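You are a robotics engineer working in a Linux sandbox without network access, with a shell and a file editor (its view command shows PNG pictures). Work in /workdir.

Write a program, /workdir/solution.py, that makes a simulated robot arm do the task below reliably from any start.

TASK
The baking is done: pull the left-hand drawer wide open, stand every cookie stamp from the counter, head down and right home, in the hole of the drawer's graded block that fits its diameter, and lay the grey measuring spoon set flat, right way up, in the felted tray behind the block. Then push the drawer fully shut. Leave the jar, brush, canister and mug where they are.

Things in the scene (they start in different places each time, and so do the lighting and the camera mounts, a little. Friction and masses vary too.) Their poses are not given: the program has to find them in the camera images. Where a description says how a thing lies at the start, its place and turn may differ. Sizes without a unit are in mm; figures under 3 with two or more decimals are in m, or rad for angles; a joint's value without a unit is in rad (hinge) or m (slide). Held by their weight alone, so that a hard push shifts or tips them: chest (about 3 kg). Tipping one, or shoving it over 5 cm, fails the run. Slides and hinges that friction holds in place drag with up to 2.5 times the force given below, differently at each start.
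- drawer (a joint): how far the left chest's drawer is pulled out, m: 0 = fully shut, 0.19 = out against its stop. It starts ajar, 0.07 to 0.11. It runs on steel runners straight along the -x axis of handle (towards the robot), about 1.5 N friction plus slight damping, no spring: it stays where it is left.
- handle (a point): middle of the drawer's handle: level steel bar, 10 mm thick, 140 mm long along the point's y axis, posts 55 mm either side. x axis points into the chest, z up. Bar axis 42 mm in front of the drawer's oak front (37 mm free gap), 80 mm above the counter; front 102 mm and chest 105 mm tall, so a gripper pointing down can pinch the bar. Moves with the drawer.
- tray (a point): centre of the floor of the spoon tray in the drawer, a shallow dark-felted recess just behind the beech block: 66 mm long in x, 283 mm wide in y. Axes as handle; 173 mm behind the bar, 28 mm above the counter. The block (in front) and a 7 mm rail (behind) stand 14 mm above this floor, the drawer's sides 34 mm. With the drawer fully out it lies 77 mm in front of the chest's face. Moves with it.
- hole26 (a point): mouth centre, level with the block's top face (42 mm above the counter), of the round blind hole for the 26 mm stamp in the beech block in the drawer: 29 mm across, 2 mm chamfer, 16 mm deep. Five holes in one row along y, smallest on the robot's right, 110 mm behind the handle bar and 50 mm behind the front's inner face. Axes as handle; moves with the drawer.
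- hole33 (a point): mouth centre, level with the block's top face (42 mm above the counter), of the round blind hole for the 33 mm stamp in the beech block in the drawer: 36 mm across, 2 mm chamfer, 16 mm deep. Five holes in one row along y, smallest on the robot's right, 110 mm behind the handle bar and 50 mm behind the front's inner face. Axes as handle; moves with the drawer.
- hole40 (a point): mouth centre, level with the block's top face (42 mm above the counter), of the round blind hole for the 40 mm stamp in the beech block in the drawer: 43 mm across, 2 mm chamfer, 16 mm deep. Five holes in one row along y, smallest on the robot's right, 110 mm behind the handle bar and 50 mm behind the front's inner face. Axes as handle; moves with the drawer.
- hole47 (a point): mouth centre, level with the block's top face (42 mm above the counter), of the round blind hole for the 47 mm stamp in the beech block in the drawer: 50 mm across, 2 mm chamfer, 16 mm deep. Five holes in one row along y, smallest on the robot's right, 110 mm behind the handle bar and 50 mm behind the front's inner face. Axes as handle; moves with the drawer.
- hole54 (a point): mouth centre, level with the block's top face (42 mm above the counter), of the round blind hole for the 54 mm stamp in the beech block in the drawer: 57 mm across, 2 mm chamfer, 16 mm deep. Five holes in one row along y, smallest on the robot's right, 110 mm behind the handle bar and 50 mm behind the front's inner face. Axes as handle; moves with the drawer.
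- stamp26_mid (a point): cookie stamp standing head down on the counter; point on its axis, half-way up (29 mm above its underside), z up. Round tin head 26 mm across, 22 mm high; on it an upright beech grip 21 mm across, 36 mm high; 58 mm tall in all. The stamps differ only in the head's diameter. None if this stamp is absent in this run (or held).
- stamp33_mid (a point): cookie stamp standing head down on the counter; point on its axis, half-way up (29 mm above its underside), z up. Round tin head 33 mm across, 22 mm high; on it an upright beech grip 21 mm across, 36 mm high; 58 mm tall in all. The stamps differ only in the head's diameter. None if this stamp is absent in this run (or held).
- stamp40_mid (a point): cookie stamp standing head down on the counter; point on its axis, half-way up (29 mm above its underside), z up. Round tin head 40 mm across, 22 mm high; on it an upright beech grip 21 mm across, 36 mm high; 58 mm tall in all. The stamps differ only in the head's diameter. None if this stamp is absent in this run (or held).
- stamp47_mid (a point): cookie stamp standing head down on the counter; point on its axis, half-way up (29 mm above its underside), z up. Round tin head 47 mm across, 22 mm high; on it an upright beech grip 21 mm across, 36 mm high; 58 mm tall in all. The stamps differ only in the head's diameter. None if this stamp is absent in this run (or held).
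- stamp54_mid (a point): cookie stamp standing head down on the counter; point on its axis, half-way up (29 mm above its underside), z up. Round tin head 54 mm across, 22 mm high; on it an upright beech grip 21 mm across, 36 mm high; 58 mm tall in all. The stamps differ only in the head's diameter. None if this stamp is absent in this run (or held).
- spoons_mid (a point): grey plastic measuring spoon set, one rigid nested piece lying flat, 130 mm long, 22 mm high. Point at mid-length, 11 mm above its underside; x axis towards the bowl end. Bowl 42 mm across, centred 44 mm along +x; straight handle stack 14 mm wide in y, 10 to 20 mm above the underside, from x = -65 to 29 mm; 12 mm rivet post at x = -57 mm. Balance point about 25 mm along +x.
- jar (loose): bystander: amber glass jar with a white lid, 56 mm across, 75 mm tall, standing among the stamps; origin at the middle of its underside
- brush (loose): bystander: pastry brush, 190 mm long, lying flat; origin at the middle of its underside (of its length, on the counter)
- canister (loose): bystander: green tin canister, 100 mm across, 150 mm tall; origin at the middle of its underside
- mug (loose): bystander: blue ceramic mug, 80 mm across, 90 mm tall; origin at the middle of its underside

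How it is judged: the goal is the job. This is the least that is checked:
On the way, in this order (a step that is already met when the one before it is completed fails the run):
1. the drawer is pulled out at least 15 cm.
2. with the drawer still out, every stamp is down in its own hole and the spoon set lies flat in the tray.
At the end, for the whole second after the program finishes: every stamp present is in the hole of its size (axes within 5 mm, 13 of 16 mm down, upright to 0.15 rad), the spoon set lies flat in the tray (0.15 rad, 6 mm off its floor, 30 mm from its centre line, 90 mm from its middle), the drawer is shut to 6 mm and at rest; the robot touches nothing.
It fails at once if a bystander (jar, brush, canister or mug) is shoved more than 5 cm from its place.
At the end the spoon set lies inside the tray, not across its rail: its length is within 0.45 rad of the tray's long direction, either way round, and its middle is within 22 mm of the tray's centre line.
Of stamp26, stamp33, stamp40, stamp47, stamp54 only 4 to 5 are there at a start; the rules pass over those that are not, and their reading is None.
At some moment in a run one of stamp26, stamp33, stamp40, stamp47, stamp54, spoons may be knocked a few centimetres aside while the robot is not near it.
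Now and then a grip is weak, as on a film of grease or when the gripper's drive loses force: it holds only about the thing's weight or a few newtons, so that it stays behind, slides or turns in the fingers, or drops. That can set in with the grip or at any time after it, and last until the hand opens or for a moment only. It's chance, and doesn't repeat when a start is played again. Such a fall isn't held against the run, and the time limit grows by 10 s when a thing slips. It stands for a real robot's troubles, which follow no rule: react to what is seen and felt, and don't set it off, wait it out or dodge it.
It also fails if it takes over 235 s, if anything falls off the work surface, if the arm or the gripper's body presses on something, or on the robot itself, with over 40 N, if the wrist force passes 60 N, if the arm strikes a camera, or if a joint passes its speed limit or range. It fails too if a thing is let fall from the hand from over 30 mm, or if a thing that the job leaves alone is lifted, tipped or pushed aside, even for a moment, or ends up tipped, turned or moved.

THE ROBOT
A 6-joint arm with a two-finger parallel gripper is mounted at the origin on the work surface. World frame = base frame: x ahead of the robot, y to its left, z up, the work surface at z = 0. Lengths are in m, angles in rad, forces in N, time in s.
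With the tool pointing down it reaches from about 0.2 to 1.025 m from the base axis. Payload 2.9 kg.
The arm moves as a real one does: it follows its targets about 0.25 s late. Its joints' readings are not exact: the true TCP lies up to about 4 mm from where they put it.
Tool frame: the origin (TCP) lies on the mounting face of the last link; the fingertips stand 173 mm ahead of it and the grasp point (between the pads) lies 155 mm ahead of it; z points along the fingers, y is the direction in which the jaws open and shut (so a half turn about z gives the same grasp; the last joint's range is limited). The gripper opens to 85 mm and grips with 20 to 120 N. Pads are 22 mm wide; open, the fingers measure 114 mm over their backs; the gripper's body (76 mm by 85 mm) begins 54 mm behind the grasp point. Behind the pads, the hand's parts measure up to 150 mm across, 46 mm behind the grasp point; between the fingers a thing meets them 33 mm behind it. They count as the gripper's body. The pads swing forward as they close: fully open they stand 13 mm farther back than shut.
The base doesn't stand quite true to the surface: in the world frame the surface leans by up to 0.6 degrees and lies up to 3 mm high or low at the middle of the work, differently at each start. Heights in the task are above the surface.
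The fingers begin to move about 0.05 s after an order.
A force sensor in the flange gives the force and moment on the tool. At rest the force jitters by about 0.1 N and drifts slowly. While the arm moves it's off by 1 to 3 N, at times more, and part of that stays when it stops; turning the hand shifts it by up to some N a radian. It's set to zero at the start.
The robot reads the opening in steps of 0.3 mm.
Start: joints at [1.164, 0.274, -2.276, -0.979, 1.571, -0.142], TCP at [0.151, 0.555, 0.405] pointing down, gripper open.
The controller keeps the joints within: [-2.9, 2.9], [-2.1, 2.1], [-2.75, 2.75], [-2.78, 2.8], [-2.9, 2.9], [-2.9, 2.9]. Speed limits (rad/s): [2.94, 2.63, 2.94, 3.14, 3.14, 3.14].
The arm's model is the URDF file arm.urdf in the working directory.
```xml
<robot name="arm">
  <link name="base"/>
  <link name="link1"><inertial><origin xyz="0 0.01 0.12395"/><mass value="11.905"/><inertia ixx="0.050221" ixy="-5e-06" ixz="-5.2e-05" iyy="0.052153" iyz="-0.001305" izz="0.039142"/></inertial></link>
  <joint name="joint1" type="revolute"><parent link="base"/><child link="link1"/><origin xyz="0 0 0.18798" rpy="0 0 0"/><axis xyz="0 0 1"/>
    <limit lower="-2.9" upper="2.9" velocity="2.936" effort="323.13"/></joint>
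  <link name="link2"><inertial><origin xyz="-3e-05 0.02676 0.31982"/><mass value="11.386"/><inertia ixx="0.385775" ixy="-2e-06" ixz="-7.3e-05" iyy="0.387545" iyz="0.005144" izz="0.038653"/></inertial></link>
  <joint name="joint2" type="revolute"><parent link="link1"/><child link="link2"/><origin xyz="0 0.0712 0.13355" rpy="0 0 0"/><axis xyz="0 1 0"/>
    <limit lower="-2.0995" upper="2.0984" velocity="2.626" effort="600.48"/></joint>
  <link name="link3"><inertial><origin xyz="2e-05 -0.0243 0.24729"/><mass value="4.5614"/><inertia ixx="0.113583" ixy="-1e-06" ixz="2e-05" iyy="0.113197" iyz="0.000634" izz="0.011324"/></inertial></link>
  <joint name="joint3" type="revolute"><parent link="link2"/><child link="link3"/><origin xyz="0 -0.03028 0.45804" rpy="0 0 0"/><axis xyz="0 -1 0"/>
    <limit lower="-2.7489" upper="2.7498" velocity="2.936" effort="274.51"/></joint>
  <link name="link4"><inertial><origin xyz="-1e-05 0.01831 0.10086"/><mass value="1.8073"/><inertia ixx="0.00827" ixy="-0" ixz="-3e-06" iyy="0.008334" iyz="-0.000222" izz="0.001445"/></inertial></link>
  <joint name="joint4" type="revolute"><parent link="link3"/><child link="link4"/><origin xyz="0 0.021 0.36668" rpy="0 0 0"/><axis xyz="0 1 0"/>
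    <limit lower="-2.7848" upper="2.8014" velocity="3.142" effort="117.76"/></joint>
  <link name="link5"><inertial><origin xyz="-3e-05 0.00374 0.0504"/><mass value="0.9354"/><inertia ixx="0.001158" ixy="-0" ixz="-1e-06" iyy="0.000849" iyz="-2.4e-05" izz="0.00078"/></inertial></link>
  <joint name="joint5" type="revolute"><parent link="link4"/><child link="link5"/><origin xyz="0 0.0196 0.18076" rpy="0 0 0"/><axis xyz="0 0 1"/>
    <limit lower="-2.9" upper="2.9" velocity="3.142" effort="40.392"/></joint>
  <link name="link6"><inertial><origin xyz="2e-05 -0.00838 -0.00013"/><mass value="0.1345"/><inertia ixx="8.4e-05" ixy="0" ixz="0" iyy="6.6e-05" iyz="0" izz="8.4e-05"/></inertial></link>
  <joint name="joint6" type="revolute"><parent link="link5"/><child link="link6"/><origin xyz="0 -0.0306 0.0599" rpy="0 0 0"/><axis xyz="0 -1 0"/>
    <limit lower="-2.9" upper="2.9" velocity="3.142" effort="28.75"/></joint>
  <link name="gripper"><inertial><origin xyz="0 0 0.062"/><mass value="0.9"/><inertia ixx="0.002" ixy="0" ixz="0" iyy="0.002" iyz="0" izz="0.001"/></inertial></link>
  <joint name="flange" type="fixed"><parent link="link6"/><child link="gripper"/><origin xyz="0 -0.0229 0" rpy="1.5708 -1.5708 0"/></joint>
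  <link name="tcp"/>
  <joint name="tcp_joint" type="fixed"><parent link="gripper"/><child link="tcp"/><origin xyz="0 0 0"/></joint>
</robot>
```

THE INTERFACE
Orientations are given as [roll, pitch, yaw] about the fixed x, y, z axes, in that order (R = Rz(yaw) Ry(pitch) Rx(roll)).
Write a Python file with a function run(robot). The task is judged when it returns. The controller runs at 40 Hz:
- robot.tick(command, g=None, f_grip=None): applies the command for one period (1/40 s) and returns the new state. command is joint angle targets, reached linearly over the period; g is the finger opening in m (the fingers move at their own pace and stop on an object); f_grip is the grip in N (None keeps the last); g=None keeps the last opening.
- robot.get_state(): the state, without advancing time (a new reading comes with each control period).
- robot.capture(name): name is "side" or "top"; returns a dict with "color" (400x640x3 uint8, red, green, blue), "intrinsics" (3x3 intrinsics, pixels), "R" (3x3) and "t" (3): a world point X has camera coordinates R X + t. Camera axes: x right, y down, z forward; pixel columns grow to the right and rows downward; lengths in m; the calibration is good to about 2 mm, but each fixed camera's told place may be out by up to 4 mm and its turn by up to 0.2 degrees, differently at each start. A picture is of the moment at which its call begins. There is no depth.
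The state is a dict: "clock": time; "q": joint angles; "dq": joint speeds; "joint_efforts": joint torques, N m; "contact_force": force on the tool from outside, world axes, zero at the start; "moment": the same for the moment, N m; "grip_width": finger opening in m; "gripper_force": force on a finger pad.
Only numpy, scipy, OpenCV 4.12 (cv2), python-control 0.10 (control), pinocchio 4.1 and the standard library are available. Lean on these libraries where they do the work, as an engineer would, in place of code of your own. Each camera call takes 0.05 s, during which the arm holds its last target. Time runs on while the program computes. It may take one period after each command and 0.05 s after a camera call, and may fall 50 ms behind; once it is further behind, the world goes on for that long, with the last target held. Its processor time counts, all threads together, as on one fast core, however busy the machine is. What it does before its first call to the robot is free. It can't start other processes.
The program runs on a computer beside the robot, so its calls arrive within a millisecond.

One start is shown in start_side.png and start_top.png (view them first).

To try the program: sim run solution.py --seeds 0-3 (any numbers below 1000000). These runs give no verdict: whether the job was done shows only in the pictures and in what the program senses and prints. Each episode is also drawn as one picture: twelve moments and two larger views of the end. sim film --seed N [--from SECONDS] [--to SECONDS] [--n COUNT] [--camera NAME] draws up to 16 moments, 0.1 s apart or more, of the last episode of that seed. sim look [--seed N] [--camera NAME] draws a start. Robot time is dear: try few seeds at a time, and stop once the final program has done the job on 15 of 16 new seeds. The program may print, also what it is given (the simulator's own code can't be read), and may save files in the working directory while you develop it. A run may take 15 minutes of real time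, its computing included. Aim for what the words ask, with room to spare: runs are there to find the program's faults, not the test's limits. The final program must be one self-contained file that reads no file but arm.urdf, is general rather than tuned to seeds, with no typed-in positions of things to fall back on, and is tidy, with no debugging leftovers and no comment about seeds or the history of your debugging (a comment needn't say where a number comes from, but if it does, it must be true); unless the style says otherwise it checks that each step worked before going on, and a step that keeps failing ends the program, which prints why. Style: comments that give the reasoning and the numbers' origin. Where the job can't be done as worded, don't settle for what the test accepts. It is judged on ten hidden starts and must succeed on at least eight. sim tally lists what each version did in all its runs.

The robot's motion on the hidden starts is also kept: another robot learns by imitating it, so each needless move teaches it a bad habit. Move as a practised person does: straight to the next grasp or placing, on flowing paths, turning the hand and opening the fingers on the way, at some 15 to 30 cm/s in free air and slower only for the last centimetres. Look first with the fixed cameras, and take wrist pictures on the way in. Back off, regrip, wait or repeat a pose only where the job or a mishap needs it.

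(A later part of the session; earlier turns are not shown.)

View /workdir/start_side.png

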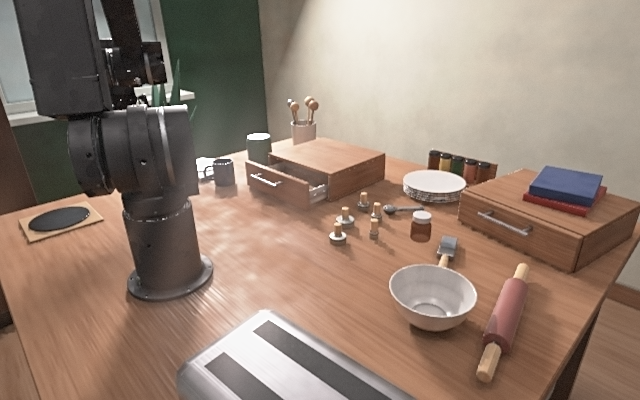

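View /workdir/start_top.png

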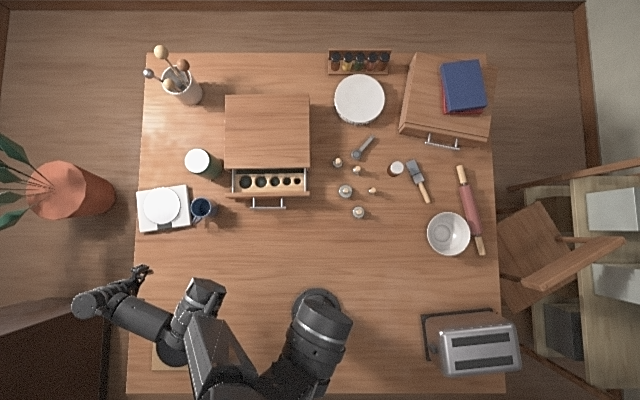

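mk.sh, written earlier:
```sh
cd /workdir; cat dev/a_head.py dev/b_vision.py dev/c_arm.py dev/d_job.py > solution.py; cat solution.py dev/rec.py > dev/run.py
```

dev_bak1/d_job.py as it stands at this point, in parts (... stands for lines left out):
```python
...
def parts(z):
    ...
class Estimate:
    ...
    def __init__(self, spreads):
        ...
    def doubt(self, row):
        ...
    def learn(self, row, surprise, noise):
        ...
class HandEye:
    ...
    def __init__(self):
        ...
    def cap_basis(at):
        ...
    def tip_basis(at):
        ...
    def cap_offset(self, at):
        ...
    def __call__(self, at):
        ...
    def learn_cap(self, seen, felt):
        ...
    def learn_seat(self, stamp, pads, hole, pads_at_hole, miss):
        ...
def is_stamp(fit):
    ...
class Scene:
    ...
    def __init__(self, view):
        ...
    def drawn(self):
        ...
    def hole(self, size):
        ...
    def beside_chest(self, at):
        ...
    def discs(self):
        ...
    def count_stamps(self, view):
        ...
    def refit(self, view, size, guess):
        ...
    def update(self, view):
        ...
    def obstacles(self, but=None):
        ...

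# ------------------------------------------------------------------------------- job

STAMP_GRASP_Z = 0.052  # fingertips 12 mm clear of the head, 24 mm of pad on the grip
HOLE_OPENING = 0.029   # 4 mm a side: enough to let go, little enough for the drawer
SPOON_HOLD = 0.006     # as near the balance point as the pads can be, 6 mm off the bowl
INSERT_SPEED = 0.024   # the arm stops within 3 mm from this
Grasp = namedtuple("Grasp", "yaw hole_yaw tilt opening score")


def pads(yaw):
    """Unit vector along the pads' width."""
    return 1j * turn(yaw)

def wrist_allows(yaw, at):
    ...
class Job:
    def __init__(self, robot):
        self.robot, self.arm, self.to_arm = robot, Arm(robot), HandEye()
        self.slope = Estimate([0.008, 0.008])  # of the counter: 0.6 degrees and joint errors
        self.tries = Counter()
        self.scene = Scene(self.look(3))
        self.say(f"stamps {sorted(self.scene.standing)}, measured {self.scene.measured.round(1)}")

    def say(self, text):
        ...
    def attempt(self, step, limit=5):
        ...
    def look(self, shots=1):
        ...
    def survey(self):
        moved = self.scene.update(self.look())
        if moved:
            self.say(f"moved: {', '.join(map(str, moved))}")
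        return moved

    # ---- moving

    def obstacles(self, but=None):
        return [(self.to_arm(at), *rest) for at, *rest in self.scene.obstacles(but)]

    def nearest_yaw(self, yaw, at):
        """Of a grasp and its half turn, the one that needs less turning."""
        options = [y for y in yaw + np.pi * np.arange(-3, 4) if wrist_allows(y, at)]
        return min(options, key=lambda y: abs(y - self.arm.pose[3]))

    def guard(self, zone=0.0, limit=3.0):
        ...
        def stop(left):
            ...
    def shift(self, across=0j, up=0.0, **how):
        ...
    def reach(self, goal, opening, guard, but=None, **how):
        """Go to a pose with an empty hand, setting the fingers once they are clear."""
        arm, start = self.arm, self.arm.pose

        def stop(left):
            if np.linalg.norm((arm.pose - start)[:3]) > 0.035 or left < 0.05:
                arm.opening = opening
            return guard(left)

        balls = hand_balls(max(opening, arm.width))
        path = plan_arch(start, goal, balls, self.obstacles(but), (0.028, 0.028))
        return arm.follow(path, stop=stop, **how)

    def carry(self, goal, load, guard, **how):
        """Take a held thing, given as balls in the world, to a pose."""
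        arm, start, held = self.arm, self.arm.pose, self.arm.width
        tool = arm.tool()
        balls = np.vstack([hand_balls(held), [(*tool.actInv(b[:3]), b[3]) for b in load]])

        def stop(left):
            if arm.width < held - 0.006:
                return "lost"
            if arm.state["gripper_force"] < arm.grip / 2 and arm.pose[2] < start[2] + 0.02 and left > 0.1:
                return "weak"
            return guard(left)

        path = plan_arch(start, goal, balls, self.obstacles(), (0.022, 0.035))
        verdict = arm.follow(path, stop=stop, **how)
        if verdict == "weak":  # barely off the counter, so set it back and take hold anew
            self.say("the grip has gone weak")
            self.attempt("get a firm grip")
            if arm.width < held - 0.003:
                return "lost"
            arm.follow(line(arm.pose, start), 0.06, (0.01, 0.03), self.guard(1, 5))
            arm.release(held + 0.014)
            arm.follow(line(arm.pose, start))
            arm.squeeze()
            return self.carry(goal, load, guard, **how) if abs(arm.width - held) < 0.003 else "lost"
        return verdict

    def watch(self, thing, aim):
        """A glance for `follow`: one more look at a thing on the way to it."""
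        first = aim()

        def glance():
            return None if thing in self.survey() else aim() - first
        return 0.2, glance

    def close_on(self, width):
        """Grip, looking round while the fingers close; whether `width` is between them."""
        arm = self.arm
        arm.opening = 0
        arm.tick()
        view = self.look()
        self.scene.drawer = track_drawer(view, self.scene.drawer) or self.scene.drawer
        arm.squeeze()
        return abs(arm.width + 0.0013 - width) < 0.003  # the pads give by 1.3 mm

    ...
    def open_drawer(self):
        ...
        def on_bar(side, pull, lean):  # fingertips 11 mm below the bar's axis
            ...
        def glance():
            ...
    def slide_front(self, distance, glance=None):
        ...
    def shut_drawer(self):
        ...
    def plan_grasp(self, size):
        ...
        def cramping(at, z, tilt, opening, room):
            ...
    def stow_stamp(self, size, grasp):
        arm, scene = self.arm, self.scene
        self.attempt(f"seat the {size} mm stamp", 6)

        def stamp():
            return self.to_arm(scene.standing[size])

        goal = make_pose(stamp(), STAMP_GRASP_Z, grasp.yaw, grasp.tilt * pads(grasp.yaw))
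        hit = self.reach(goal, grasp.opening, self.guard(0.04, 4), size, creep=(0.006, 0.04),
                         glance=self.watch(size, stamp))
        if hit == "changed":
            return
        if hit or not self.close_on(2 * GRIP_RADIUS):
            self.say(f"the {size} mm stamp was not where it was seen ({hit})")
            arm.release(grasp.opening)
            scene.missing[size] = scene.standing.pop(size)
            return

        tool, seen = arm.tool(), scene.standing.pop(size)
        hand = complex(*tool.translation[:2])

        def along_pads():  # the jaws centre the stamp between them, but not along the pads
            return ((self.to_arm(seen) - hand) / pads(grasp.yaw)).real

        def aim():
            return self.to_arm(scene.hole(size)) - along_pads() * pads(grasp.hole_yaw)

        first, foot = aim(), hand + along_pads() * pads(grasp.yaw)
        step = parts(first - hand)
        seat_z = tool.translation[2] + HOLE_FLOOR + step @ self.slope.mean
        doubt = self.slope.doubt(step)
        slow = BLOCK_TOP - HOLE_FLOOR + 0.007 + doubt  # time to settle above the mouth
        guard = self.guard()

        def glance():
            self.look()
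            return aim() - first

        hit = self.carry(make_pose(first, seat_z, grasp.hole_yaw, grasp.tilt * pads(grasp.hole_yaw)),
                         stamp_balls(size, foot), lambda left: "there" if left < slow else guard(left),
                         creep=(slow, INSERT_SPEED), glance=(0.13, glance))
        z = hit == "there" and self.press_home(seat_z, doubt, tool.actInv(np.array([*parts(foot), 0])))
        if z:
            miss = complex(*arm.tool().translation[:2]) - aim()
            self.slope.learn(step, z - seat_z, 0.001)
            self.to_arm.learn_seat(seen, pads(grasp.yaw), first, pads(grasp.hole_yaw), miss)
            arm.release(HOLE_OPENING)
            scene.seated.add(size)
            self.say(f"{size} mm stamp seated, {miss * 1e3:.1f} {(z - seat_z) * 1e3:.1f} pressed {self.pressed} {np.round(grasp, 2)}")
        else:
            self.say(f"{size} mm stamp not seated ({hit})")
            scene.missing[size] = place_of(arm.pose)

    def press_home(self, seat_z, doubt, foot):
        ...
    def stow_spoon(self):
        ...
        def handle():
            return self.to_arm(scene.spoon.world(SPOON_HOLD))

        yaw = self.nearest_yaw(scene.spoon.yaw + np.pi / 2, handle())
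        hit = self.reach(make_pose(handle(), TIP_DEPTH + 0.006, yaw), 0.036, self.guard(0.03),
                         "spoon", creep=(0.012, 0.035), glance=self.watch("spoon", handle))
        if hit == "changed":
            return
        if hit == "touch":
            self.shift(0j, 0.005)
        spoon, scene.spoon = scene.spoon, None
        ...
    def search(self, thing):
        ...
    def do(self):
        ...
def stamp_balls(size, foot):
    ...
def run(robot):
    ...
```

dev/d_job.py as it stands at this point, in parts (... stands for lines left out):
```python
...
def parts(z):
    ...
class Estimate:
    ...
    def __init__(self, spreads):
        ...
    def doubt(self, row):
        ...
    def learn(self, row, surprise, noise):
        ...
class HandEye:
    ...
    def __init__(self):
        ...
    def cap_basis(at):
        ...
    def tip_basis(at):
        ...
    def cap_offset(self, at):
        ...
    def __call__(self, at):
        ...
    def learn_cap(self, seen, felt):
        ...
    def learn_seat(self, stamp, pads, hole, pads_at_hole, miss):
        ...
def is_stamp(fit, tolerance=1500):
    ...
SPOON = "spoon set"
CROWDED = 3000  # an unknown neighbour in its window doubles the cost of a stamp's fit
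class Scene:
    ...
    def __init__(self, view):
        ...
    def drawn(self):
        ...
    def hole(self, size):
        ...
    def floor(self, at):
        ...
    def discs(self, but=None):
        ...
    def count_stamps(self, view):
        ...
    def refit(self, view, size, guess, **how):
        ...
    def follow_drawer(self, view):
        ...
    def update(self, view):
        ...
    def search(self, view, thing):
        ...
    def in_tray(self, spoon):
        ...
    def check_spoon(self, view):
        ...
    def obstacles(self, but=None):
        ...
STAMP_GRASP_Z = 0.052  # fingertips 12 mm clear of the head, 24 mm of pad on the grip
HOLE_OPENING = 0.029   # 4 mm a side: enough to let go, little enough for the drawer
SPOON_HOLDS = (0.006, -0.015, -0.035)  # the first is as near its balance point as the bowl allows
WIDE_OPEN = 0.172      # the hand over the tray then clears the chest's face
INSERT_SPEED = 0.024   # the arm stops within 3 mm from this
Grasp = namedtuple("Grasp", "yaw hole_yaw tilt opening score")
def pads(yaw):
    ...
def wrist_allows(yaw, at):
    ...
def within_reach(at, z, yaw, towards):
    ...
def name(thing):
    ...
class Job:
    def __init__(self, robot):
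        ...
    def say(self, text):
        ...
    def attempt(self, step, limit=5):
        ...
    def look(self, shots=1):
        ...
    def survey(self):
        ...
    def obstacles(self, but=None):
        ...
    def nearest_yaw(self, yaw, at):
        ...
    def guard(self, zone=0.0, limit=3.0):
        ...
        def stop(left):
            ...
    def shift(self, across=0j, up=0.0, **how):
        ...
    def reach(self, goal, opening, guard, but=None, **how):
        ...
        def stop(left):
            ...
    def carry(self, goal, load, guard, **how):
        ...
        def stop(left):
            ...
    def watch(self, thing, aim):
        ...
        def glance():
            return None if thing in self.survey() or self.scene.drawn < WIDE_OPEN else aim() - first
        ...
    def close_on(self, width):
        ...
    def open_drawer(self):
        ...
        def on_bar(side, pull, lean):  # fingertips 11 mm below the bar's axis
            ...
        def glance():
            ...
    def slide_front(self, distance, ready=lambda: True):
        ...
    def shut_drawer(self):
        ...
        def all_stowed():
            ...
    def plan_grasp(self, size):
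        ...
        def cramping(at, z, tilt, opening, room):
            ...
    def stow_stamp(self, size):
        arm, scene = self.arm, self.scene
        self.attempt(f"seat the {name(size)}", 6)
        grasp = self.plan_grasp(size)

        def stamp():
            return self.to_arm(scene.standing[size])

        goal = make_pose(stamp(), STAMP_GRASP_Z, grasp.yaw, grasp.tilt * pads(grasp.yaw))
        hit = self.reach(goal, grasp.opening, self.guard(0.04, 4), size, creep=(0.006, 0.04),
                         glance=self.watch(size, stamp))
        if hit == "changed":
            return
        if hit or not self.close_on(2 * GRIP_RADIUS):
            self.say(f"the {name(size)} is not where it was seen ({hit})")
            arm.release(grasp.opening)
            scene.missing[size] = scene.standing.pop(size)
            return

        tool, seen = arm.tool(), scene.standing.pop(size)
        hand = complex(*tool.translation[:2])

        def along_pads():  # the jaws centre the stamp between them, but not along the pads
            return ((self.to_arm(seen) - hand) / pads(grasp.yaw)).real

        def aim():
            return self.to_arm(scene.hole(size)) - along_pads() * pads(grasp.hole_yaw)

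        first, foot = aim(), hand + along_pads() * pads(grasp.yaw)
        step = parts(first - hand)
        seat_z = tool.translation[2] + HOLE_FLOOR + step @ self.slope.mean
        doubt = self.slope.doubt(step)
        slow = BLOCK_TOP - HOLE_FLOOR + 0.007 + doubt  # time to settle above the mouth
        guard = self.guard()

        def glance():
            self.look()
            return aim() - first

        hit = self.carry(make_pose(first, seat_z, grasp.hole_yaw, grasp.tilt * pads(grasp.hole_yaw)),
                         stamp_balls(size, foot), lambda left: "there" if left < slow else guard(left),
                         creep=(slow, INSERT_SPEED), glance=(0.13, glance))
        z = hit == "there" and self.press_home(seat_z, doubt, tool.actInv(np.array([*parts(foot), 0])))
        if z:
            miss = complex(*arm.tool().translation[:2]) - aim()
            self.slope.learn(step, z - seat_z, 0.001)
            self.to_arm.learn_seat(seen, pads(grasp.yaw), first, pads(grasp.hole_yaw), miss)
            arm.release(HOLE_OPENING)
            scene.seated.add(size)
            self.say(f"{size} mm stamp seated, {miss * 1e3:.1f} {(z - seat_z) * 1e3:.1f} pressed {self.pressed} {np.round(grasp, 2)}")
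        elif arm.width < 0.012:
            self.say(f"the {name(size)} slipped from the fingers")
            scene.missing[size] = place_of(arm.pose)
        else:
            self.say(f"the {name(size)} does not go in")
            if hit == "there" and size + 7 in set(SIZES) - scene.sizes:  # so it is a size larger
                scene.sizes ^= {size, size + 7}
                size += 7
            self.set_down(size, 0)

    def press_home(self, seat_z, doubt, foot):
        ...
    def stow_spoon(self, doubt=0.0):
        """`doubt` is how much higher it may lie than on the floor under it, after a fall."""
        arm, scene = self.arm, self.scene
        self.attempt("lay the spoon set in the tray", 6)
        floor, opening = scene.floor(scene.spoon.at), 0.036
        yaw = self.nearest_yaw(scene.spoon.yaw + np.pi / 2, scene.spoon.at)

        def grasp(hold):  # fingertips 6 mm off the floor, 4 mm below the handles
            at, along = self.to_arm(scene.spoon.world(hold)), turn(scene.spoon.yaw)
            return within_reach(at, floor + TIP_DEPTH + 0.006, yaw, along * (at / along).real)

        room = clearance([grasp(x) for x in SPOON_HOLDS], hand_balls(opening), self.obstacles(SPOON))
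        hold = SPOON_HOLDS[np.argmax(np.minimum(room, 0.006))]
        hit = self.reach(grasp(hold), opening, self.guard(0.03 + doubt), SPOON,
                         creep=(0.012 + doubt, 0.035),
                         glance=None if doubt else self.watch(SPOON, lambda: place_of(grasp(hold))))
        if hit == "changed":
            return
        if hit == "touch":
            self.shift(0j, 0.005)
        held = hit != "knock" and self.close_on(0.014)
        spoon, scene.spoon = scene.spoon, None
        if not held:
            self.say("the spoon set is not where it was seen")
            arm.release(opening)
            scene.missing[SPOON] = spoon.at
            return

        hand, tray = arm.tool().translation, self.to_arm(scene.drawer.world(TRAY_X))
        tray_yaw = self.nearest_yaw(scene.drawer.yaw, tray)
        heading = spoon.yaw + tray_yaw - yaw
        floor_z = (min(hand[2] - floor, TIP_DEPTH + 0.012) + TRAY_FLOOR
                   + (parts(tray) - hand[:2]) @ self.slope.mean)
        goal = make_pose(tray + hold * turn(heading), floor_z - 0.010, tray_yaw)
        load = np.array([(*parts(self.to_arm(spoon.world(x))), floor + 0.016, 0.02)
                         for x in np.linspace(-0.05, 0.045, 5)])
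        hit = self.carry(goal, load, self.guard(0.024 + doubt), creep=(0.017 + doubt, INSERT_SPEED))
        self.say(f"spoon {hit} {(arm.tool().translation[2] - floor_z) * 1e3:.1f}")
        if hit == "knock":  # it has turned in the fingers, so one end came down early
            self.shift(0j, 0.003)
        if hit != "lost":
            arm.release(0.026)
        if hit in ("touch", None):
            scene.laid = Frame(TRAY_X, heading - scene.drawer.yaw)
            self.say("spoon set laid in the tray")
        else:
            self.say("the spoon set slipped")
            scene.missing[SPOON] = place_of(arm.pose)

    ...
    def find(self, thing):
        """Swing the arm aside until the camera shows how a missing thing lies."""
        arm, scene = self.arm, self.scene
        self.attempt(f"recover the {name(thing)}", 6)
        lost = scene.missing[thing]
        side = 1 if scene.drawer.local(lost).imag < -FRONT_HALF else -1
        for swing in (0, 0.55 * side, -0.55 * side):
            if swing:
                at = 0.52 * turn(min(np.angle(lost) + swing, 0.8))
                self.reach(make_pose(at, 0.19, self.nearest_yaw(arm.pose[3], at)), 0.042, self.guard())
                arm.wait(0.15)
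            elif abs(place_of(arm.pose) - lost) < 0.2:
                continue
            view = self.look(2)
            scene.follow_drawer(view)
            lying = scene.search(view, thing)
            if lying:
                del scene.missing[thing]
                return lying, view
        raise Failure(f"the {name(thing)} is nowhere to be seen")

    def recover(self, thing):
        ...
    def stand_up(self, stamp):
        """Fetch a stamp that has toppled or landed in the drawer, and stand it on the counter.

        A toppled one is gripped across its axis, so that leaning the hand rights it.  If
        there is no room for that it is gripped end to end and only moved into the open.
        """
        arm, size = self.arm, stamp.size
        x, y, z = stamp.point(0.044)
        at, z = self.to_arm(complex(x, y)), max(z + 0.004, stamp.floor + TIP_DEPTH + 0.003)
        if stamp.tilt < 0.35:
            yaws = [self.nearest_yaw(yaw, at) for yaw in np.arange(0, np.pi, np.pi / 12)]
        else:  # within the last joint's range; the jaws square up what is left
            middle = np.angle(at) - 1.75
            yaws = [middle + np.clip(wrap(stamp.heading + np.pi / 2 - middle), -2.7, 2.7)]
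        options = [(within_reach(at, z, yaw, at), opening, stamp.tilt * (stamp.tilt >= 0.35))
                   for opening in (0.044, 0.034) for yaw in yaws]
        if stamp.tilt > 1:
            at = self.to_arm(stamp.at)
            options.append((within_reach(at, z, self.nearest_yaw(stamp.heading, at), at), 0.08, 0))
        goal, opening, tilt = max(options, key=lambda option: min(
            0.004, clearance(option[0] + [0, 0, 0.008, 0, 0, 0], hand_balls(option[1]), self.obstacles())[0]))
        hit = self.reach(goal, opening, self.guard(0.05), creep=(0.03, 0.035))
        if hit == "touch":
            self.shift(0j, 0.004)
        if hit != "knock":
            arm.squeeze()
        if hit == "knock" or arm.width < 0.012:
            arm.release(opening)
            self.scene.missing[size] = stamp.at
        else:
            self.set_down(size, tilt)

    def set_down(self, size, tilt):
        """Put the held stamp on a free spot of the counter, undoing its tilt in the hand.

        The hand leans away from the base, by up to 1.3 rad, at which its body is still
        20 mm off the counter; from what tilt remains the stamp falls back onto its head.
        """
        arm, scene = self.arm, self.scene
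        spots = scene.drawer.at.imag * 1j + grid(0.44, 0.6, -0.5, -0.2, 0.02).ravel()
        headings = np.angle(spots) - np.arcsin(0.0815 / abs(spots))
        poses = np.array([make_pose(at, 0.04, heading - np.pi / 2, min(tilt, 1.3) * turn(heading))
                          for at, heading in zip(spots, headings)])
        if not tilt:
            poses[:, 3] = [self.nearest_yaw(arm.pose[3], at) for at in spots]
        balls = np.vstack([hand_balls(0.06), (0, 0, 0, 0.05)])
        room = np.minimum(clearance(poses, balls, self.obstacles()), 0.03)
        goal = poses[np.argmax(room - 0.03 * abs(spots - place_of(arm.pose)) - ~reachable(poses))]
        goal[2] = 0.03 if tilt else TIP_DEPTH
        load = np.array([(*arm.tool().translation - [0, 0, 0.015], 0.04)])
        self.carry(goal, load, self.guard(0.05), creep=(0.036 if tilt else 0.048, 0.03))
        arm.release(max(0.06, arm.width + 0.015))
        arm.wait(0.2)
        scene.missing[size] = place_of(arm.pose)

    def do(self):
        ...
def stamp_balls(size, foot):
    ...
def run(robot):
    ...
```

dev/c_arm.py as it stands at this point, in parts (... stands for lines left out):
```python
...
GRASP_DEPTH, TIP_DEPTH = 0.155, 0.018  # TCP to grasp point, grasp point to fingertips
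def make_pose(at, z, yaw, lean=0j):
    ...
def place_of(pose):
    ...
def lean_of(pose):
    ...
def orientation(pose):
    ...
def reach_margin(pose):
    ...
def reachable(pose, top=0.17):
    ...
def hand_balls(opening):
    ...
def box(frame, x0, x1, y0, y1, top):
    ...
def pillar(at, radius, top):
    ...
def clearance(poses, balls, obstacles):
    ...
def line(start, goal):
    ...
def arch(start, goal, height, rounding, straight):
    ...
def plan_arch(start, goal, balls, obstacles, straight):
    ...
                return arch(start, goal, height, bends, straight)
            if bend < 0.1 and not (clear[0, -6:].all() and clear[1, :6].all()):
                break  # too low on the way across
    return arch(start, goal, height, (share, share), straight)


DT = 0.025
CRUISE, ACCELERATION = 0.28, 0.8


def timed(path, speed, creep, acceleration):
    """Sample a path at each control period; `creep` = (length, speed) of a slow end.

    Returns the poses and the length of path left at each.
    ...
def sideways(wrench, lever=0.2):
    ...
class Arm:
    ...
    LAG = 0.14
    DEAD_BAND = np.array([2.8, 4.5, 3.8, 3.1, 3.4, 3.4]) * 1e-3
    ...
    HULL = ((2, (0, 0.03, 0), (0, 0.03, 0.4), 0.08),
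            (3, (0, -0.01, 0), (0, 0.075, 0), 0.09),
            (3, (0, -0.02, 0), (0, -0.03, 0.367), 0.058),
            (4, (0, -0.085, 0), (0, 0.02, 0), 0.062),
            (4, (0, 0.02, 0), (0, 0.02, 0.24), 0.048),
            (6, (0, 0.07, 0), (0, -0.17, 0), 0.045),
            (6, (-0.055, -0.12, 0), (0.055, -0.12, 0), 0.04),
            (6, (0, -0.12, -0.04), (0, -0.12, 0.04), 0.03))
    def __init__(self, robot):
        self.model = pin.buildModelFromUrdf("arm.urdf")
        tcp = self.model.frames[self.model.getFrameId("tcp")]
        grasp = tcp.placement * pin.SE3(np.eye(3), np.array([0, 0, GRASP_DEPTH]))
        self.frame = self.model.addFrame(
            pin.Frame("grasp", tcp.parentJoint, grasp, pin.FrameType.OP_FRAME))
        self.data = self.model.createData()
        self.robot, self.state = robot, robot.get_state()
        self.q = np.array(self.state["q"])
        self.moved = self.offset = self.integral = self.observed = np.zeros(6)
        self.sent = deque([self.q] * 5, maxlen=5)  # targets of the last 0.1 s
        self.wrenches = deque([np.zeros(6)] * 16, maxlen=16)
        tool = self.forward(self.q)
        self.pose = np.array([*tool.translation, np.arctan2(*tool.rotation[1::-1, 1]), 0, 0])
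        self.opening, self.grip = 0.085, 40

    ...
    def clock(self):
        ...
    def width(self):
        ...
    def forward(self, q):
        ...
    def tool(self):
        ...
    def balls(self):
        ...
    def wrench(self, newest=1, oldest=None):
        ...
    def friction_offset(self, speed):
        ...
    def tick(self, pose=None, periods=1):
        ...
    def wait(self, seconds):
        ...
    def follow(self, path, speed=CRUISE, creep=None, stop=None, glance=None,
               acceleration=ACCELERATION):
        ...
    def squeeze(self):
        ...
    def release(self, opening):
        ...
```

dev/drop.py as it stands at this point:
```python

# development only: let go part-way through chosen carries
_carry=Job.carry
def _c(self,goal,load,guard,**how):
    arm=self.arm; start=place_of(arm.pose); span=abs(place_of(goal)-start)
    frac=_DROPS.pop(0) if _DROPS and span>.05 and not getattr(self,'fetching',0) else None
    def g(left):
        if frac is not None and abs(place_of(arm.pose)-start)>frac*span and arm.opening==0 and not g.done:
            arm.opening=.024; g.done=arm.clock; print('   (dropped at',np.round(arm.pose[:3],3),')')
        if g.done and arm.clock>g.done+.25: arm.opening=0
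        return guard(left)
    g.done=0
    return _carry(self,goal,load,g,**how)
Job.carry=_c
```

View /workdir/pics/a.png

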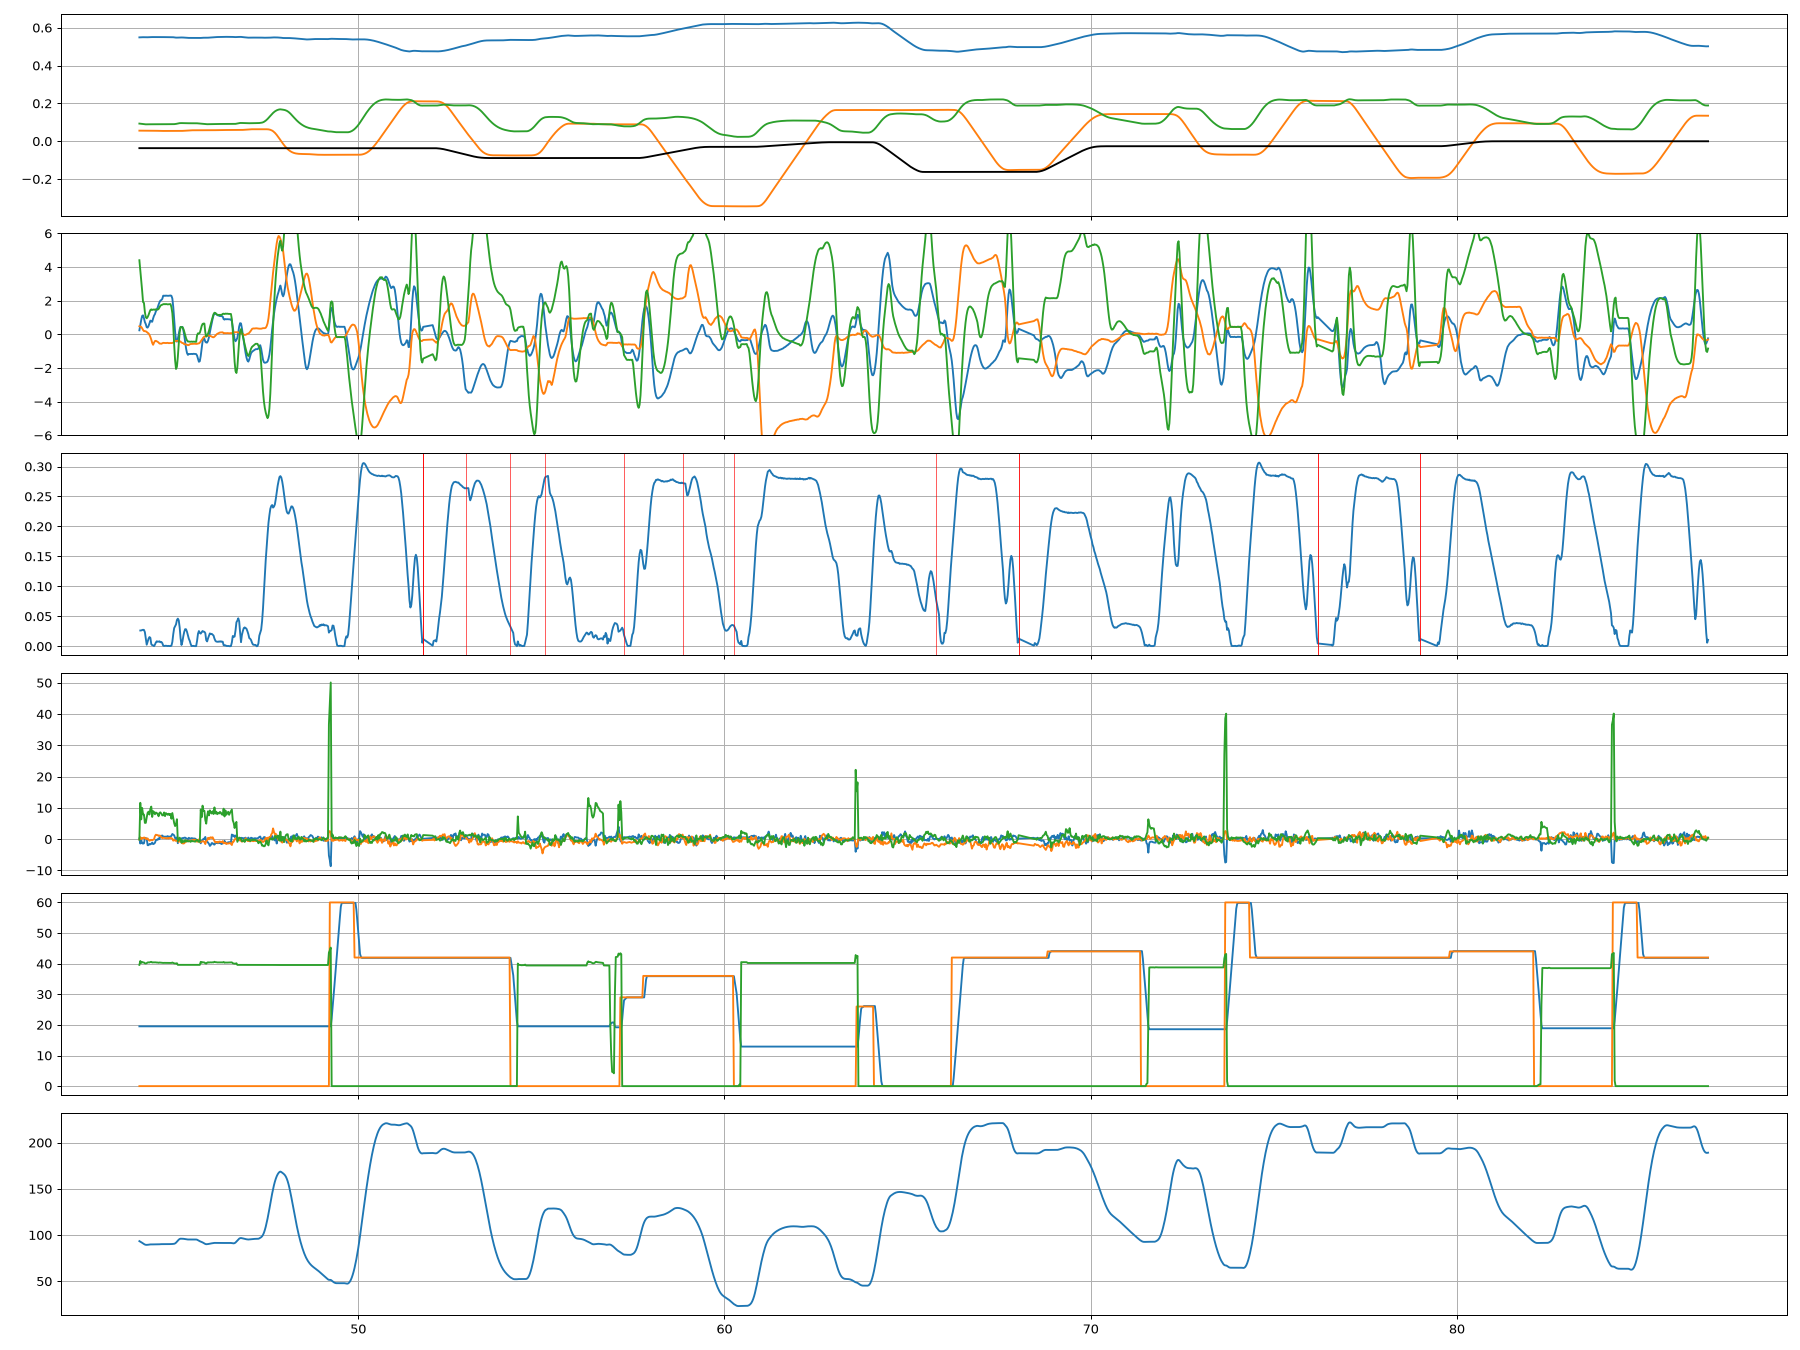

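```bash
cd /workdir && python3 - <<'EOF'
import pickle,numpy as np
np.set_printoptions(suppress=True,precision=1,linewidth=150)
X,_=pickle.load(open('data/r_851361.pkl','rb'))
for t0 in (49.1,73.55,56.7):
    m=(X[:,0]>t0)&(X[:,0]<t0+.4); print(np.c_[(X[m,0]-t0)*1e3,X[m,3]*1e3,X[m,9]*1e3,X[m,12],X[m,16]*1e3,X[m,17]])
EOF
cat dev/off.py
```

```text
[[ 25.   50.3  53.8   0.2  19.5  39.6]
 [ 50.   49.6  52.9   0.2  19.5  39.6]
 [ 75.   48.8  52.1   0.4  19.5  39.6]
 [100.   48.1  51.6  36.7  19.5  43.6]
 [125.   48.1  51.5  43.7  19.5  44.3]
 [150.   48.1  51.5  50.1  19.5  45.3]
 [175.   48.1  50.8   0.9  22.1   0. ]
 [200.   48.1  50.    1.5  25.5   0. ]
 [225.   48.1  49.2   0.4  29.3   0. ]
 [250.   48.1  48.6   0.2  32.8   0. ]
 [275.   48.1  48.2   0.6  36.5   0. ]
 [300.   48.1  48.    0.5  40.3   0. ]
 [325.   48.1  47.9   0.3  44.1   0. ]
 [350.   48.1  47.9   0.2  47.9   0. ]
 [375.   48.1  47.9   0.6  51.3   0. ]]
[[ 25.   66.7  71.6  -1.1  18.6  38.8]
 [ 50.   65.8  70.   -0.2  18.6  38.8]
 [ 75.   65.   68.6   0.2  18.6  38.8]
 [100.   64.2  67.6  27.   18.6  41.7]
 [125.   64.2  67.2  38.6  18.6  43. ]
 [150.   64.2  67.1  40.1  18.6  43.2]
 [175.   64.2  66.6   3.3  21.1   1.6]
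 [200.   64.2  65.8   0.8  24.6   0. ]
 [225.   64.2  65.2  -0.   28.    0. ]
 [250.   64.2  64.8  -0.3  31.8   0. ]
 [275.   64.2  64.7   0.2  35.6   0. ]
 [300.   64.2  64.7   0.6  39.4   0. ]
 [325.   64.2  64.7   0.   43.2   0. ]
 [350.   64.2  64.7   0.4  46.9   0. ]
 [375.   64.2  64.7   0.3  50.4   0. ]]
[[  8.3  89.7  90.1  -0.4  19.5  39.4]
 [ 33.3  89.1  89.9   0.5  19.5  39.4]
 [ 58.3  88.5  89.7  -0.4  19.5  39.4]
 [ 83.3  87.9  89.5  -1.4  19.5  39.4]
 [108.3  87.3  89.6  -1.   19.5  39.4]
 [133.3  86.7  89.8  -0.6  19.5  39.4]
 [158.3  86.1  89.8  -0.4  19.5  39.4]
 [183.3  85.5  89.7   0.   20.2  20.2]
 [208.3  84.9  89.2   0.1  20.5  10.3]
 [233.3  84.3  88.6  -0.3  20.8   4.7]
 [258.3  83.7  87.8   0.1  20.8   4.5]
 [283.3  83.1  86.9  -0.3  20.8   4.2]
 [308.3  82.5  86.   -0.6  19.5  29.9]
 [333.3  81.9  85.1  -0.7  19.2  42.2]
 [358.3  81.3  84.1  -0.1  19.2  42.2]
 [383.3  80.7  83.3   0.4  19.2  42.3]]
import sys,pickle; sys.path.insert(0,'.')
from solution import *
import matplotlib; matplotlib.use('Agg'); import matplotlib.pyplot as plt
class Plant:
    c_=False
    def __init__(s,b):
        s.q=np.array([1.164,0.274,-2.276,-0.979,1.571,-0.142]); s.u=s.q.copy(); s.I=np.zeros(6); s.b=b; s.t=0; s.c=s.q.copy(); s.buf=deque([s.q.copy()]*17); s.v=0
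    def get_state(s): return dict(clock=s.t,q=s.q.copy(),contact_force=np.array([0,0,9.*s.c_]),moment=np.zeros(3),grip_width=.03)
    def tick(s,c,g,f):
        q0=s.q.copy()
        for k in range(5):
            s.buf.append(s.c+(c-s.c)*(k+1)/5); s.u+=(s.buf.popleft()-s.u)*(1-np.exp(-.005/.147)); e=s.u-s.q+s.I; s.q+=(e-np.clip(e,-s.b,s.b))*.3
            if s.v<.3 and not s.c_: s.I+=(s.u-s.q)*5*.005
        s.v=abs(s.q-q0).max()/.025; s.c=c; s.t+=.025; return s.get_state()

class A(Arm):
    def tick(s,*a):
        Arm.tick(s,*a); s.log.append(np.r_[s.clock,s.pose[:3],s.tool().act(np.array([0,0,.05]))+[0,0,.05]])
f,ax=plt.subplots(3,2,figsize=(22,14))
for c,bs in enumerate((np.array([2.5,6.5,4.6,3.5,4.4,4]),np.array([4,5,5,3.7,4.4,4]))):
  for a,sh in zip(ax[:,c],(0,.8,1)):
    P=Plant(bs*1e-3); arm=A(P); arm.DEAD_BAND=Arm.DEAD_BAND*sh; arm.log=[]
    if not sh: arm.friction_offset=lambda s:0
    arm.follow(line(arm.pose,make_pose(.45-.2j,.052,0))); arm.wait(.5); arm.log=[]
    arm.follow(arch(arm.pose,make_pose(.5+.25j,.071,.5),.17,(.2,.2),(.012,.04)),creep=(.032,.025),stop=lambda l:l<.021)
    for st in (1j,-1,-1j,1+1j):
        P.c_=True
        for k in range(14): arm.tick(arm.pose+make_pose(st/abs(st)*.008*DT,0,0))
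        arm.wait(.15); P.c_=False
        arm.follow(line(arm.pose,arm.pose+make_pose(0j,.006,0)));arm.follow(line(arm.pose,arm.pose+make_pose(st*.002j,0,0)),.02);arm.wait(.15); arm.follow(line(arm.pose,arm.pose+make_pose(0j,-.02,0)),.024,stop=lambda l:l<.0145)
    X=np.array(arm.log);t=X[:,0]; a.plot(t,np.array([X[:,4+k]-np.interp(t-.1,t,X[:,1+k]) for k in range(3)]).T*1e3);a.plot(t,(X[:,6]-.094)*300,'k');a.set_ylim(-5,5);a.grid()
plt.tight_layout();plt.savefig('pics/a.png',dpi=80)
```

```bash
cd /workdir && python3 - <<'EOF'
p='dev/d_job.py'; s=open(p).read()
s=s.replace('''        path = plan_arch(start, goal, balls, self.obstacles(but), (0.028, 0.028))
''','''        path = plan_arch(start, goal, balls, self.obstacles(but), (0.028, 0.028 * (goal[2] < 0.15)))
''')
a=s.index("    def carry("); b=s.index("    def watch(")
s=s[:a]+'''    def carry(self, goal, load, guard, creep, **how):
        """Take a held thing, given as balls in the world, to a pose.

        Returns "lost", or what `guard` said over the goal.  A thing that may have slid or
        turned in the fingers is carried on higher, and let down slowly from higher up.
        """
        arm, start, held = self.arm, self.arm.pose, self.arm.width
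        tool, sag, sagged = arm.tool(), 0.010, False

        def stop(left):
            if arm.width < held - 0.006:
                return "lost"
            if arm.state["gripper_force"] < arm.grip / 2 and left > 0.08 and not sagged:
                return "weak"
            return guard(left)

        while True:
            balls = np.vstack([hand_balls(held)]
                              + [(*tool.actInv(b[:3] - [0, 0, sag]), b[3]) for b in load])
            path = plan_arch(arm.pose, goal, balls, self.obstacles(), (0.022, 0.025 + sag))
            verdict = arm.follow(path, creep=(creep[0] + 0.02 * sagged, creep[1]), stop=stop, **how)
            if arm.width < held - 0.006:
                return "lost"
            if verdict != "weak" and (verdict != "knock" or abs(place_of(arm.pose - goal)) < 0.008):
                return verdict
            self.say("the grip has gone weak" if verdict == "weak" else "the load has struck something")
            self.attempt("carry a thing safely", 8)
            if verdict == "weak" and np.linalg.norm((arm.pose - start)[:3]) < 0.025:
                arm.follow(line(arm.pose, start), 0.05, (0.01, 0.02), self.guard(1, 5))
                arm.release(held + 0.014)  # it is barely off the counter, so take hold anew
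                arm.follow(line(arm.pose, start))
                arm.squeeze()
            else:
                sag, sagged = sag + 0.025, True

'''+s[b:]
s=s.replace('''        self.attempt(f"seat the {name(size)}", 6)
        grasp = self.plan_grasp(size)
''','''        grasp = self.plan_grasp(size)
''')
s=s.replace('''        if hit == "changed":
            return
        if hit or not self.close_on(2''','''        if hit == "changed":
            return
        self.attempt(f"seat the {name(size)}")
        if hit or not self.close_on(2''')
s=s.replace('''        self.attempt("lay the spoon set in the tray", 6)
''','')
s=s.replace('''        if hit == "changed":
            return
        if hit == "touch":
            self.shift(0j, 0.005)
''','''        if hit == "changed":
            return
        self.attempt("lay the spoon set in the tray")
        if hit:
            self.shift(0j, 0.006)
''')
s=s.replace('''            return None if thing in self.survey() or self.scene.drawn < WIDE_OPEN else aim() - first''','''            if thing in self.survey() or self.scene.missing or self.scene.drawn < WIDE_OPEN:
                self.attempt("reach a thing before it moves", 12)
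                return None
            return aim() - first''')
s=s.replace('''        z = hit == "there" and self.press_home(''','''        if hit == "knock":  # it hangs low, and has met the block early
            self.shift(0j, 0.010)
            arm.wait(0.25)
        z = hit != "lost" and self.press_home(''')
s=s.replace('''if hit == "there" and size + 7 in''','''if size + 7 in''')
s=s.replace('''        def grasp(hold):  # fingertips 6 mm off the floor, 4 mm below the handles
            at, along = self.to_arm(scene.spoon.world(hold)), turn(scene.spoon.yaw)
            return within_reach(at, floor + TIP_DEPTH + 0.006, yaw, along * (at / along).real)
''','''        def grasp(hold):  # the fingertips 8 mm up, midway in what the height's error allows
            at, along = self.to_arm(scene.spoon.world(hold)), turn(scene.spoon.yaw)
            z = floor + self.counter_z(at) + TIP_DEPTH + 0.008
            return within_reach(at, z, yaw, along * (at / along).real)
''')
s=s.replace("creep=(0.012 + doubt, 0.035),","creep=(0.005 + doubt, TOUCH_SPEED),")
s=s.replace('''        floor_z = (min(hand[2] - floor, TIP_DEPTH + 0.012) + TRAY_FLOOR
                   + (parts(tray) - hand[:2]) @ self.slope.mean)
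''','''        height = min(hand[2] - floor - self.counter_z(spoon.at), TIP_DEPTH + 0.014)
        floor_z = self.counter_z(tray) + TRAY_FLOOR + height
''')
s=s.replace('''        if hit == "knock":  # it has turned in the fingers, so one end came down early
            self.shift(0j, 0.003)
        if hit != "lost":
            arm.release(0.026)
        if hit in ("touch", None):
''','''        if hit != "lost":
            arm.release(0.026)
''')
s=s.replace('''    def nearest_yaw(''','''    def counter_z(self, at):
        """The counter's height; its slope is taken about the middle of the work."""
        return parts(at - self.middle) @ self.slope.mean

    def nearest_yaw(''')
s=s.replace('''        self.say(f"stamps {sorted''','''        self.middle = (self.scene.drawer.at + np.mean(list(self.scene.standing.values()))) / 2
        self.say(f"stamps {sorted''')
s=s.replace('''Grasp = namedtuple''','''TOUCH_SPEED = 0.018    # meeting the rigid counter takes about 1.7 N per mm/s
Grasp = namedtuple''')
s=s.replace('''        at, z = self.to_arm(complex(x, y)), max(z + 0.004, stamp.floor + TIP_DEPTH + 0.003)
''','''        at = self.to_arm(complex(x, y))
        z = self.counter_z(at) + max(z + 0.004, stamp.floor + TIP_DEPTH + 0.004)
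''')
s=s.replace('''self.guard(0.05), creep=(0.03, 0.035))
        if hit == "touch":
            self.shift(0j, 0.004)
''','''self.guard(0.05), creep=(0.03, TOUCH_SPEED))
        if hit:
            self.shift(0j, 0.006)
''')
s=s.replace('''        self.carry(goal, load, self.guard(0.05), creep=(0.036 if tilt else 0.048, 0.03))
        arm.release(max(0.06, arm.width + 0.015))
''','''        arm.grip = 20  # so that it gives in the fingers when it meets the counter
        self.carry(goal, load, self.guard(0.055), (0.036 if tilt else 0.05, 0.025))
        arm.release(max(0.06, arm.width + 0.015))
        arm.grip = GRIP
''')
s=s.replace("make_pose(at, 0.19, self.nearest","make_pose(at, 0.18, self.nearest")
s=s.replace('''        moved = self.scene.update(self.look())
''','''        view = self.look()
        self.seen = {s for s, at in self.scene.standing.items() if view.sees(at, 0.032)} | ({SPOON} if self.scene.spoon and view.sees(self.scene.spoon.at, 0.07) else set())
        moved = self.scene.update(view)
''')
s=s.replace('''            return aim() - first
        return 0.2''','''            thing in self.seen or print("   hidden", thing)
            return aim() - first
        return 0.2''')
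open(p,'w').write(s)
p='dev/c_arm.py'; s=open(p).read()
s=s.replace("self.opening, self.grip = 0.085, 40","self.opening, self.grip = 0.085, GRIP")
s=s.replace("CRUISE, ACCELERATION = 0.28, 0.8","CRUISE, ACCELERATION, GRIP = 0.28, 0.8, 40")
open(p,'w').write(s)
EOF
sed -i 's/def _c(self,goal,load,guard,\*\*how)/def _c(self,goal,load,guard,creep,**how)/; s/_carry(self,goal,load,g,\*\*how)/_carry(self,goal,load,g,creep,**how)/; s/not getattr(self,.fetching.,0)/arm.grip>30/' dev/drop.py
sh dev/mk.sh; sim run dev/run.py --seeds 8-11
```

```text
seed 8: ran (49.1 s, 0.28 s of it while the program computed)
  peaks (forces smoothed over 0.04 s; joint_speed as a share of its limit): {'wrist_N': 14.8, 'joint_speed': 0.56}
  printed:
      0.0 s  stamps [33, 40, 47, 54], measured [32.6 42.3 48.  55. ]
      5.1 s  handle drawn out to 186 mm
     11.9 s  54 mm stamp seated, 0.2+0.2j -1.0 pressed 0 [-0.75 -0.75  0.    0.04  0.39]
     16.1 s  the 47 mm stamp slipped from the fingers
     17.9 s  found Astray(size=47, at=np.complex128(0.3365537391597842-0.38549255113792935j), floor=0, tilt=0.05801757414202791, heading=np.float64(0.009131770285911422))
       hidden 47
     25.2 s  47 mm stamp seated, -1.0-2.3j -0.3 pressed 17 [-0.75 -0.75  0.    0.04  0.  ]
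     30.9 s  40 mm stamp seated, -0.1+0.4j -0.5 pressed 0 [-1.27 -1.27  0.12  0.04  1.35]
     37.6 s  33 mm stamp seated, 1.4-0.1j 0.6 pressed 3 [-0.75 -0.75  0.    0.04  0.26]
       hidden spoon set
     42.6 s  spoon touch 0.2
     42.8 s  spoon set laid in the tray
       check (-0.9-0.1j) 980 4.73
     47.8 s  shut: touch -1.0
     47.8 s  the drawer is shut
    rec 1655
seed 9: ran (43.18 s, 0.18 s of it while the program computed)
  peaks (forces smoothed over 0.04 s; joint_speed as a share of its limit): {'wrist_N': 16.31, 'joint_speed': 0.46}
  printed:
      0.0 s  stamps [26, 33, 40, 54], measured [24.2 32.5 40.  54.8]
      5.2 s  handle drawn out to 187 mm
     11.3 s  54 mm stamp seated, 0.3-0.3j -0.6 pressed 0 [-0.76 -0.76  0.    0.04  0.39]
     18.3 s  40 mm stamp seated, 0.1-0.1j -1.4 pressed 0 [-0.76 -0.76  0.    0.04  0.  ]
     24.0 s  33 mm stamp seated, 0.0+0.1j -0.4 pressed 0 [-0.76 -0.76  0.    0.04  0.  ]
     30.7 s  26 mm stamp seated, -1.0+3.3j 0.6 pressed 20 [0.03 0.03 0.   0.04 0.89]
       hidden spoon set
     36.8 s  spoon touch -0.0
     36.9 s  spoon set laid in the tray
       check (1.5+0.8j) 1402 1.57
     41.9 s  shut: touch -0.6
     41.9 s  the drawer is shut
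    rec 738567
seed 10: ran (43.13 s, 0.28 s of it while the program computed)
  peaks (forces smoothed over 0.04 s; joint_speed as a share of its limit): {'wrist_N': 14.57, 'joint_speed': 0.47}
  printed:
      0.0 s  stamps [26, 33, 40, 54], measured [22.9 32.6 41.6 55. ]
      4.9 s  handle drawn out to 186 mm
      5.3 s  the 54 mm stamp is not where it was seen (knock)
      5.5 s  found Astray(size=54, at=np.complex128(0.3490142974727886-0.26773445112526284j), floor=0, tilt=0.007615668715650387, heading=np.float64(0.9400953771840798))
     13.1 s  54 mm stamp seated, -2.6-2.2j 0.4 pressed 17 [-0.04  0.48 -0.06  0.04  0.84]
     14.2 s  moved: 40 mm stamp
     19.6 s  40 mm stamp seated, -0.6+1.5j 1.1 pressed 13 [0.48 0.74 0.   0.04 0.16]
     25.4 s  33 mm stamp seated, -2.9+0.9j -0.2 pressed 18 [0.22 0.74 0.   0.04 0.58]
     31.1 s  26 mm stamp seated, 0.0+0.1j 0.9 pressed 0 [0.22 0.48 0.   0.04 0.89]
       hidden spoon set
     36.6 s  spoon touch 0.4
     36.7 s  spoon set laid in the tray
       check (-0.1+3.7j) 873 1.56
     41.8 s  shut: touch -1.8
     41.8 s  the drawer is shut
    rec 62249
seed 11: stopped at 33.02 s: the force at the wrist passed 60 N (33.02 s, 0.29 s of it while the program computed)
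  peaks (forces smoothed over 0.04 s; joint_speed as a share of its limit): {'wrist_N': 64.73, 'joint_speed': 0.44}
  printed:
      0.0 s  stamps [26, 33, 40, 47, 54], measured [19.1 26.8 31.8 47.1 54.3]
      4.7 s  handle drawn out to 187 mm
      4.7 s  moved: 26 mm stamp
     11.3 s  54 mm stamp seated, 0.2+0.0j -1.7 pressed 0 [-0.84 -0.84  0.    0.04  0.39]
     18.4 s  47 mm stamp seated, 0.0+0.0j 0.3 pressed 0 [-0.84 -0.84  0.    0.04  0.  ]
     23.8 s  40 mm stamp seated, 0.1+0.2j -0.2 pressed 0 [-0.84 -0.84  0.    0.04  0.  ]
     30.5 s  33 mm stamp seated, 0.2-0.1j -0.0 pressed 0 [-0.84 -0.84  0.    0.04  0.  ]
     33.0 s  the 26 mm stamp is not where it was seen (knock)
    rec 699132
seed 8 drawn, picture: /workdir/pics/film_43_8.png
seed 9 drawn, picture: /workdir/pics/film_43_9.png
seed 10 drawn, picture: /workdir/pics/film_43_10.png
seed 11 drawn, picture: /workdir/pics/film_43_11.png
4 run
```

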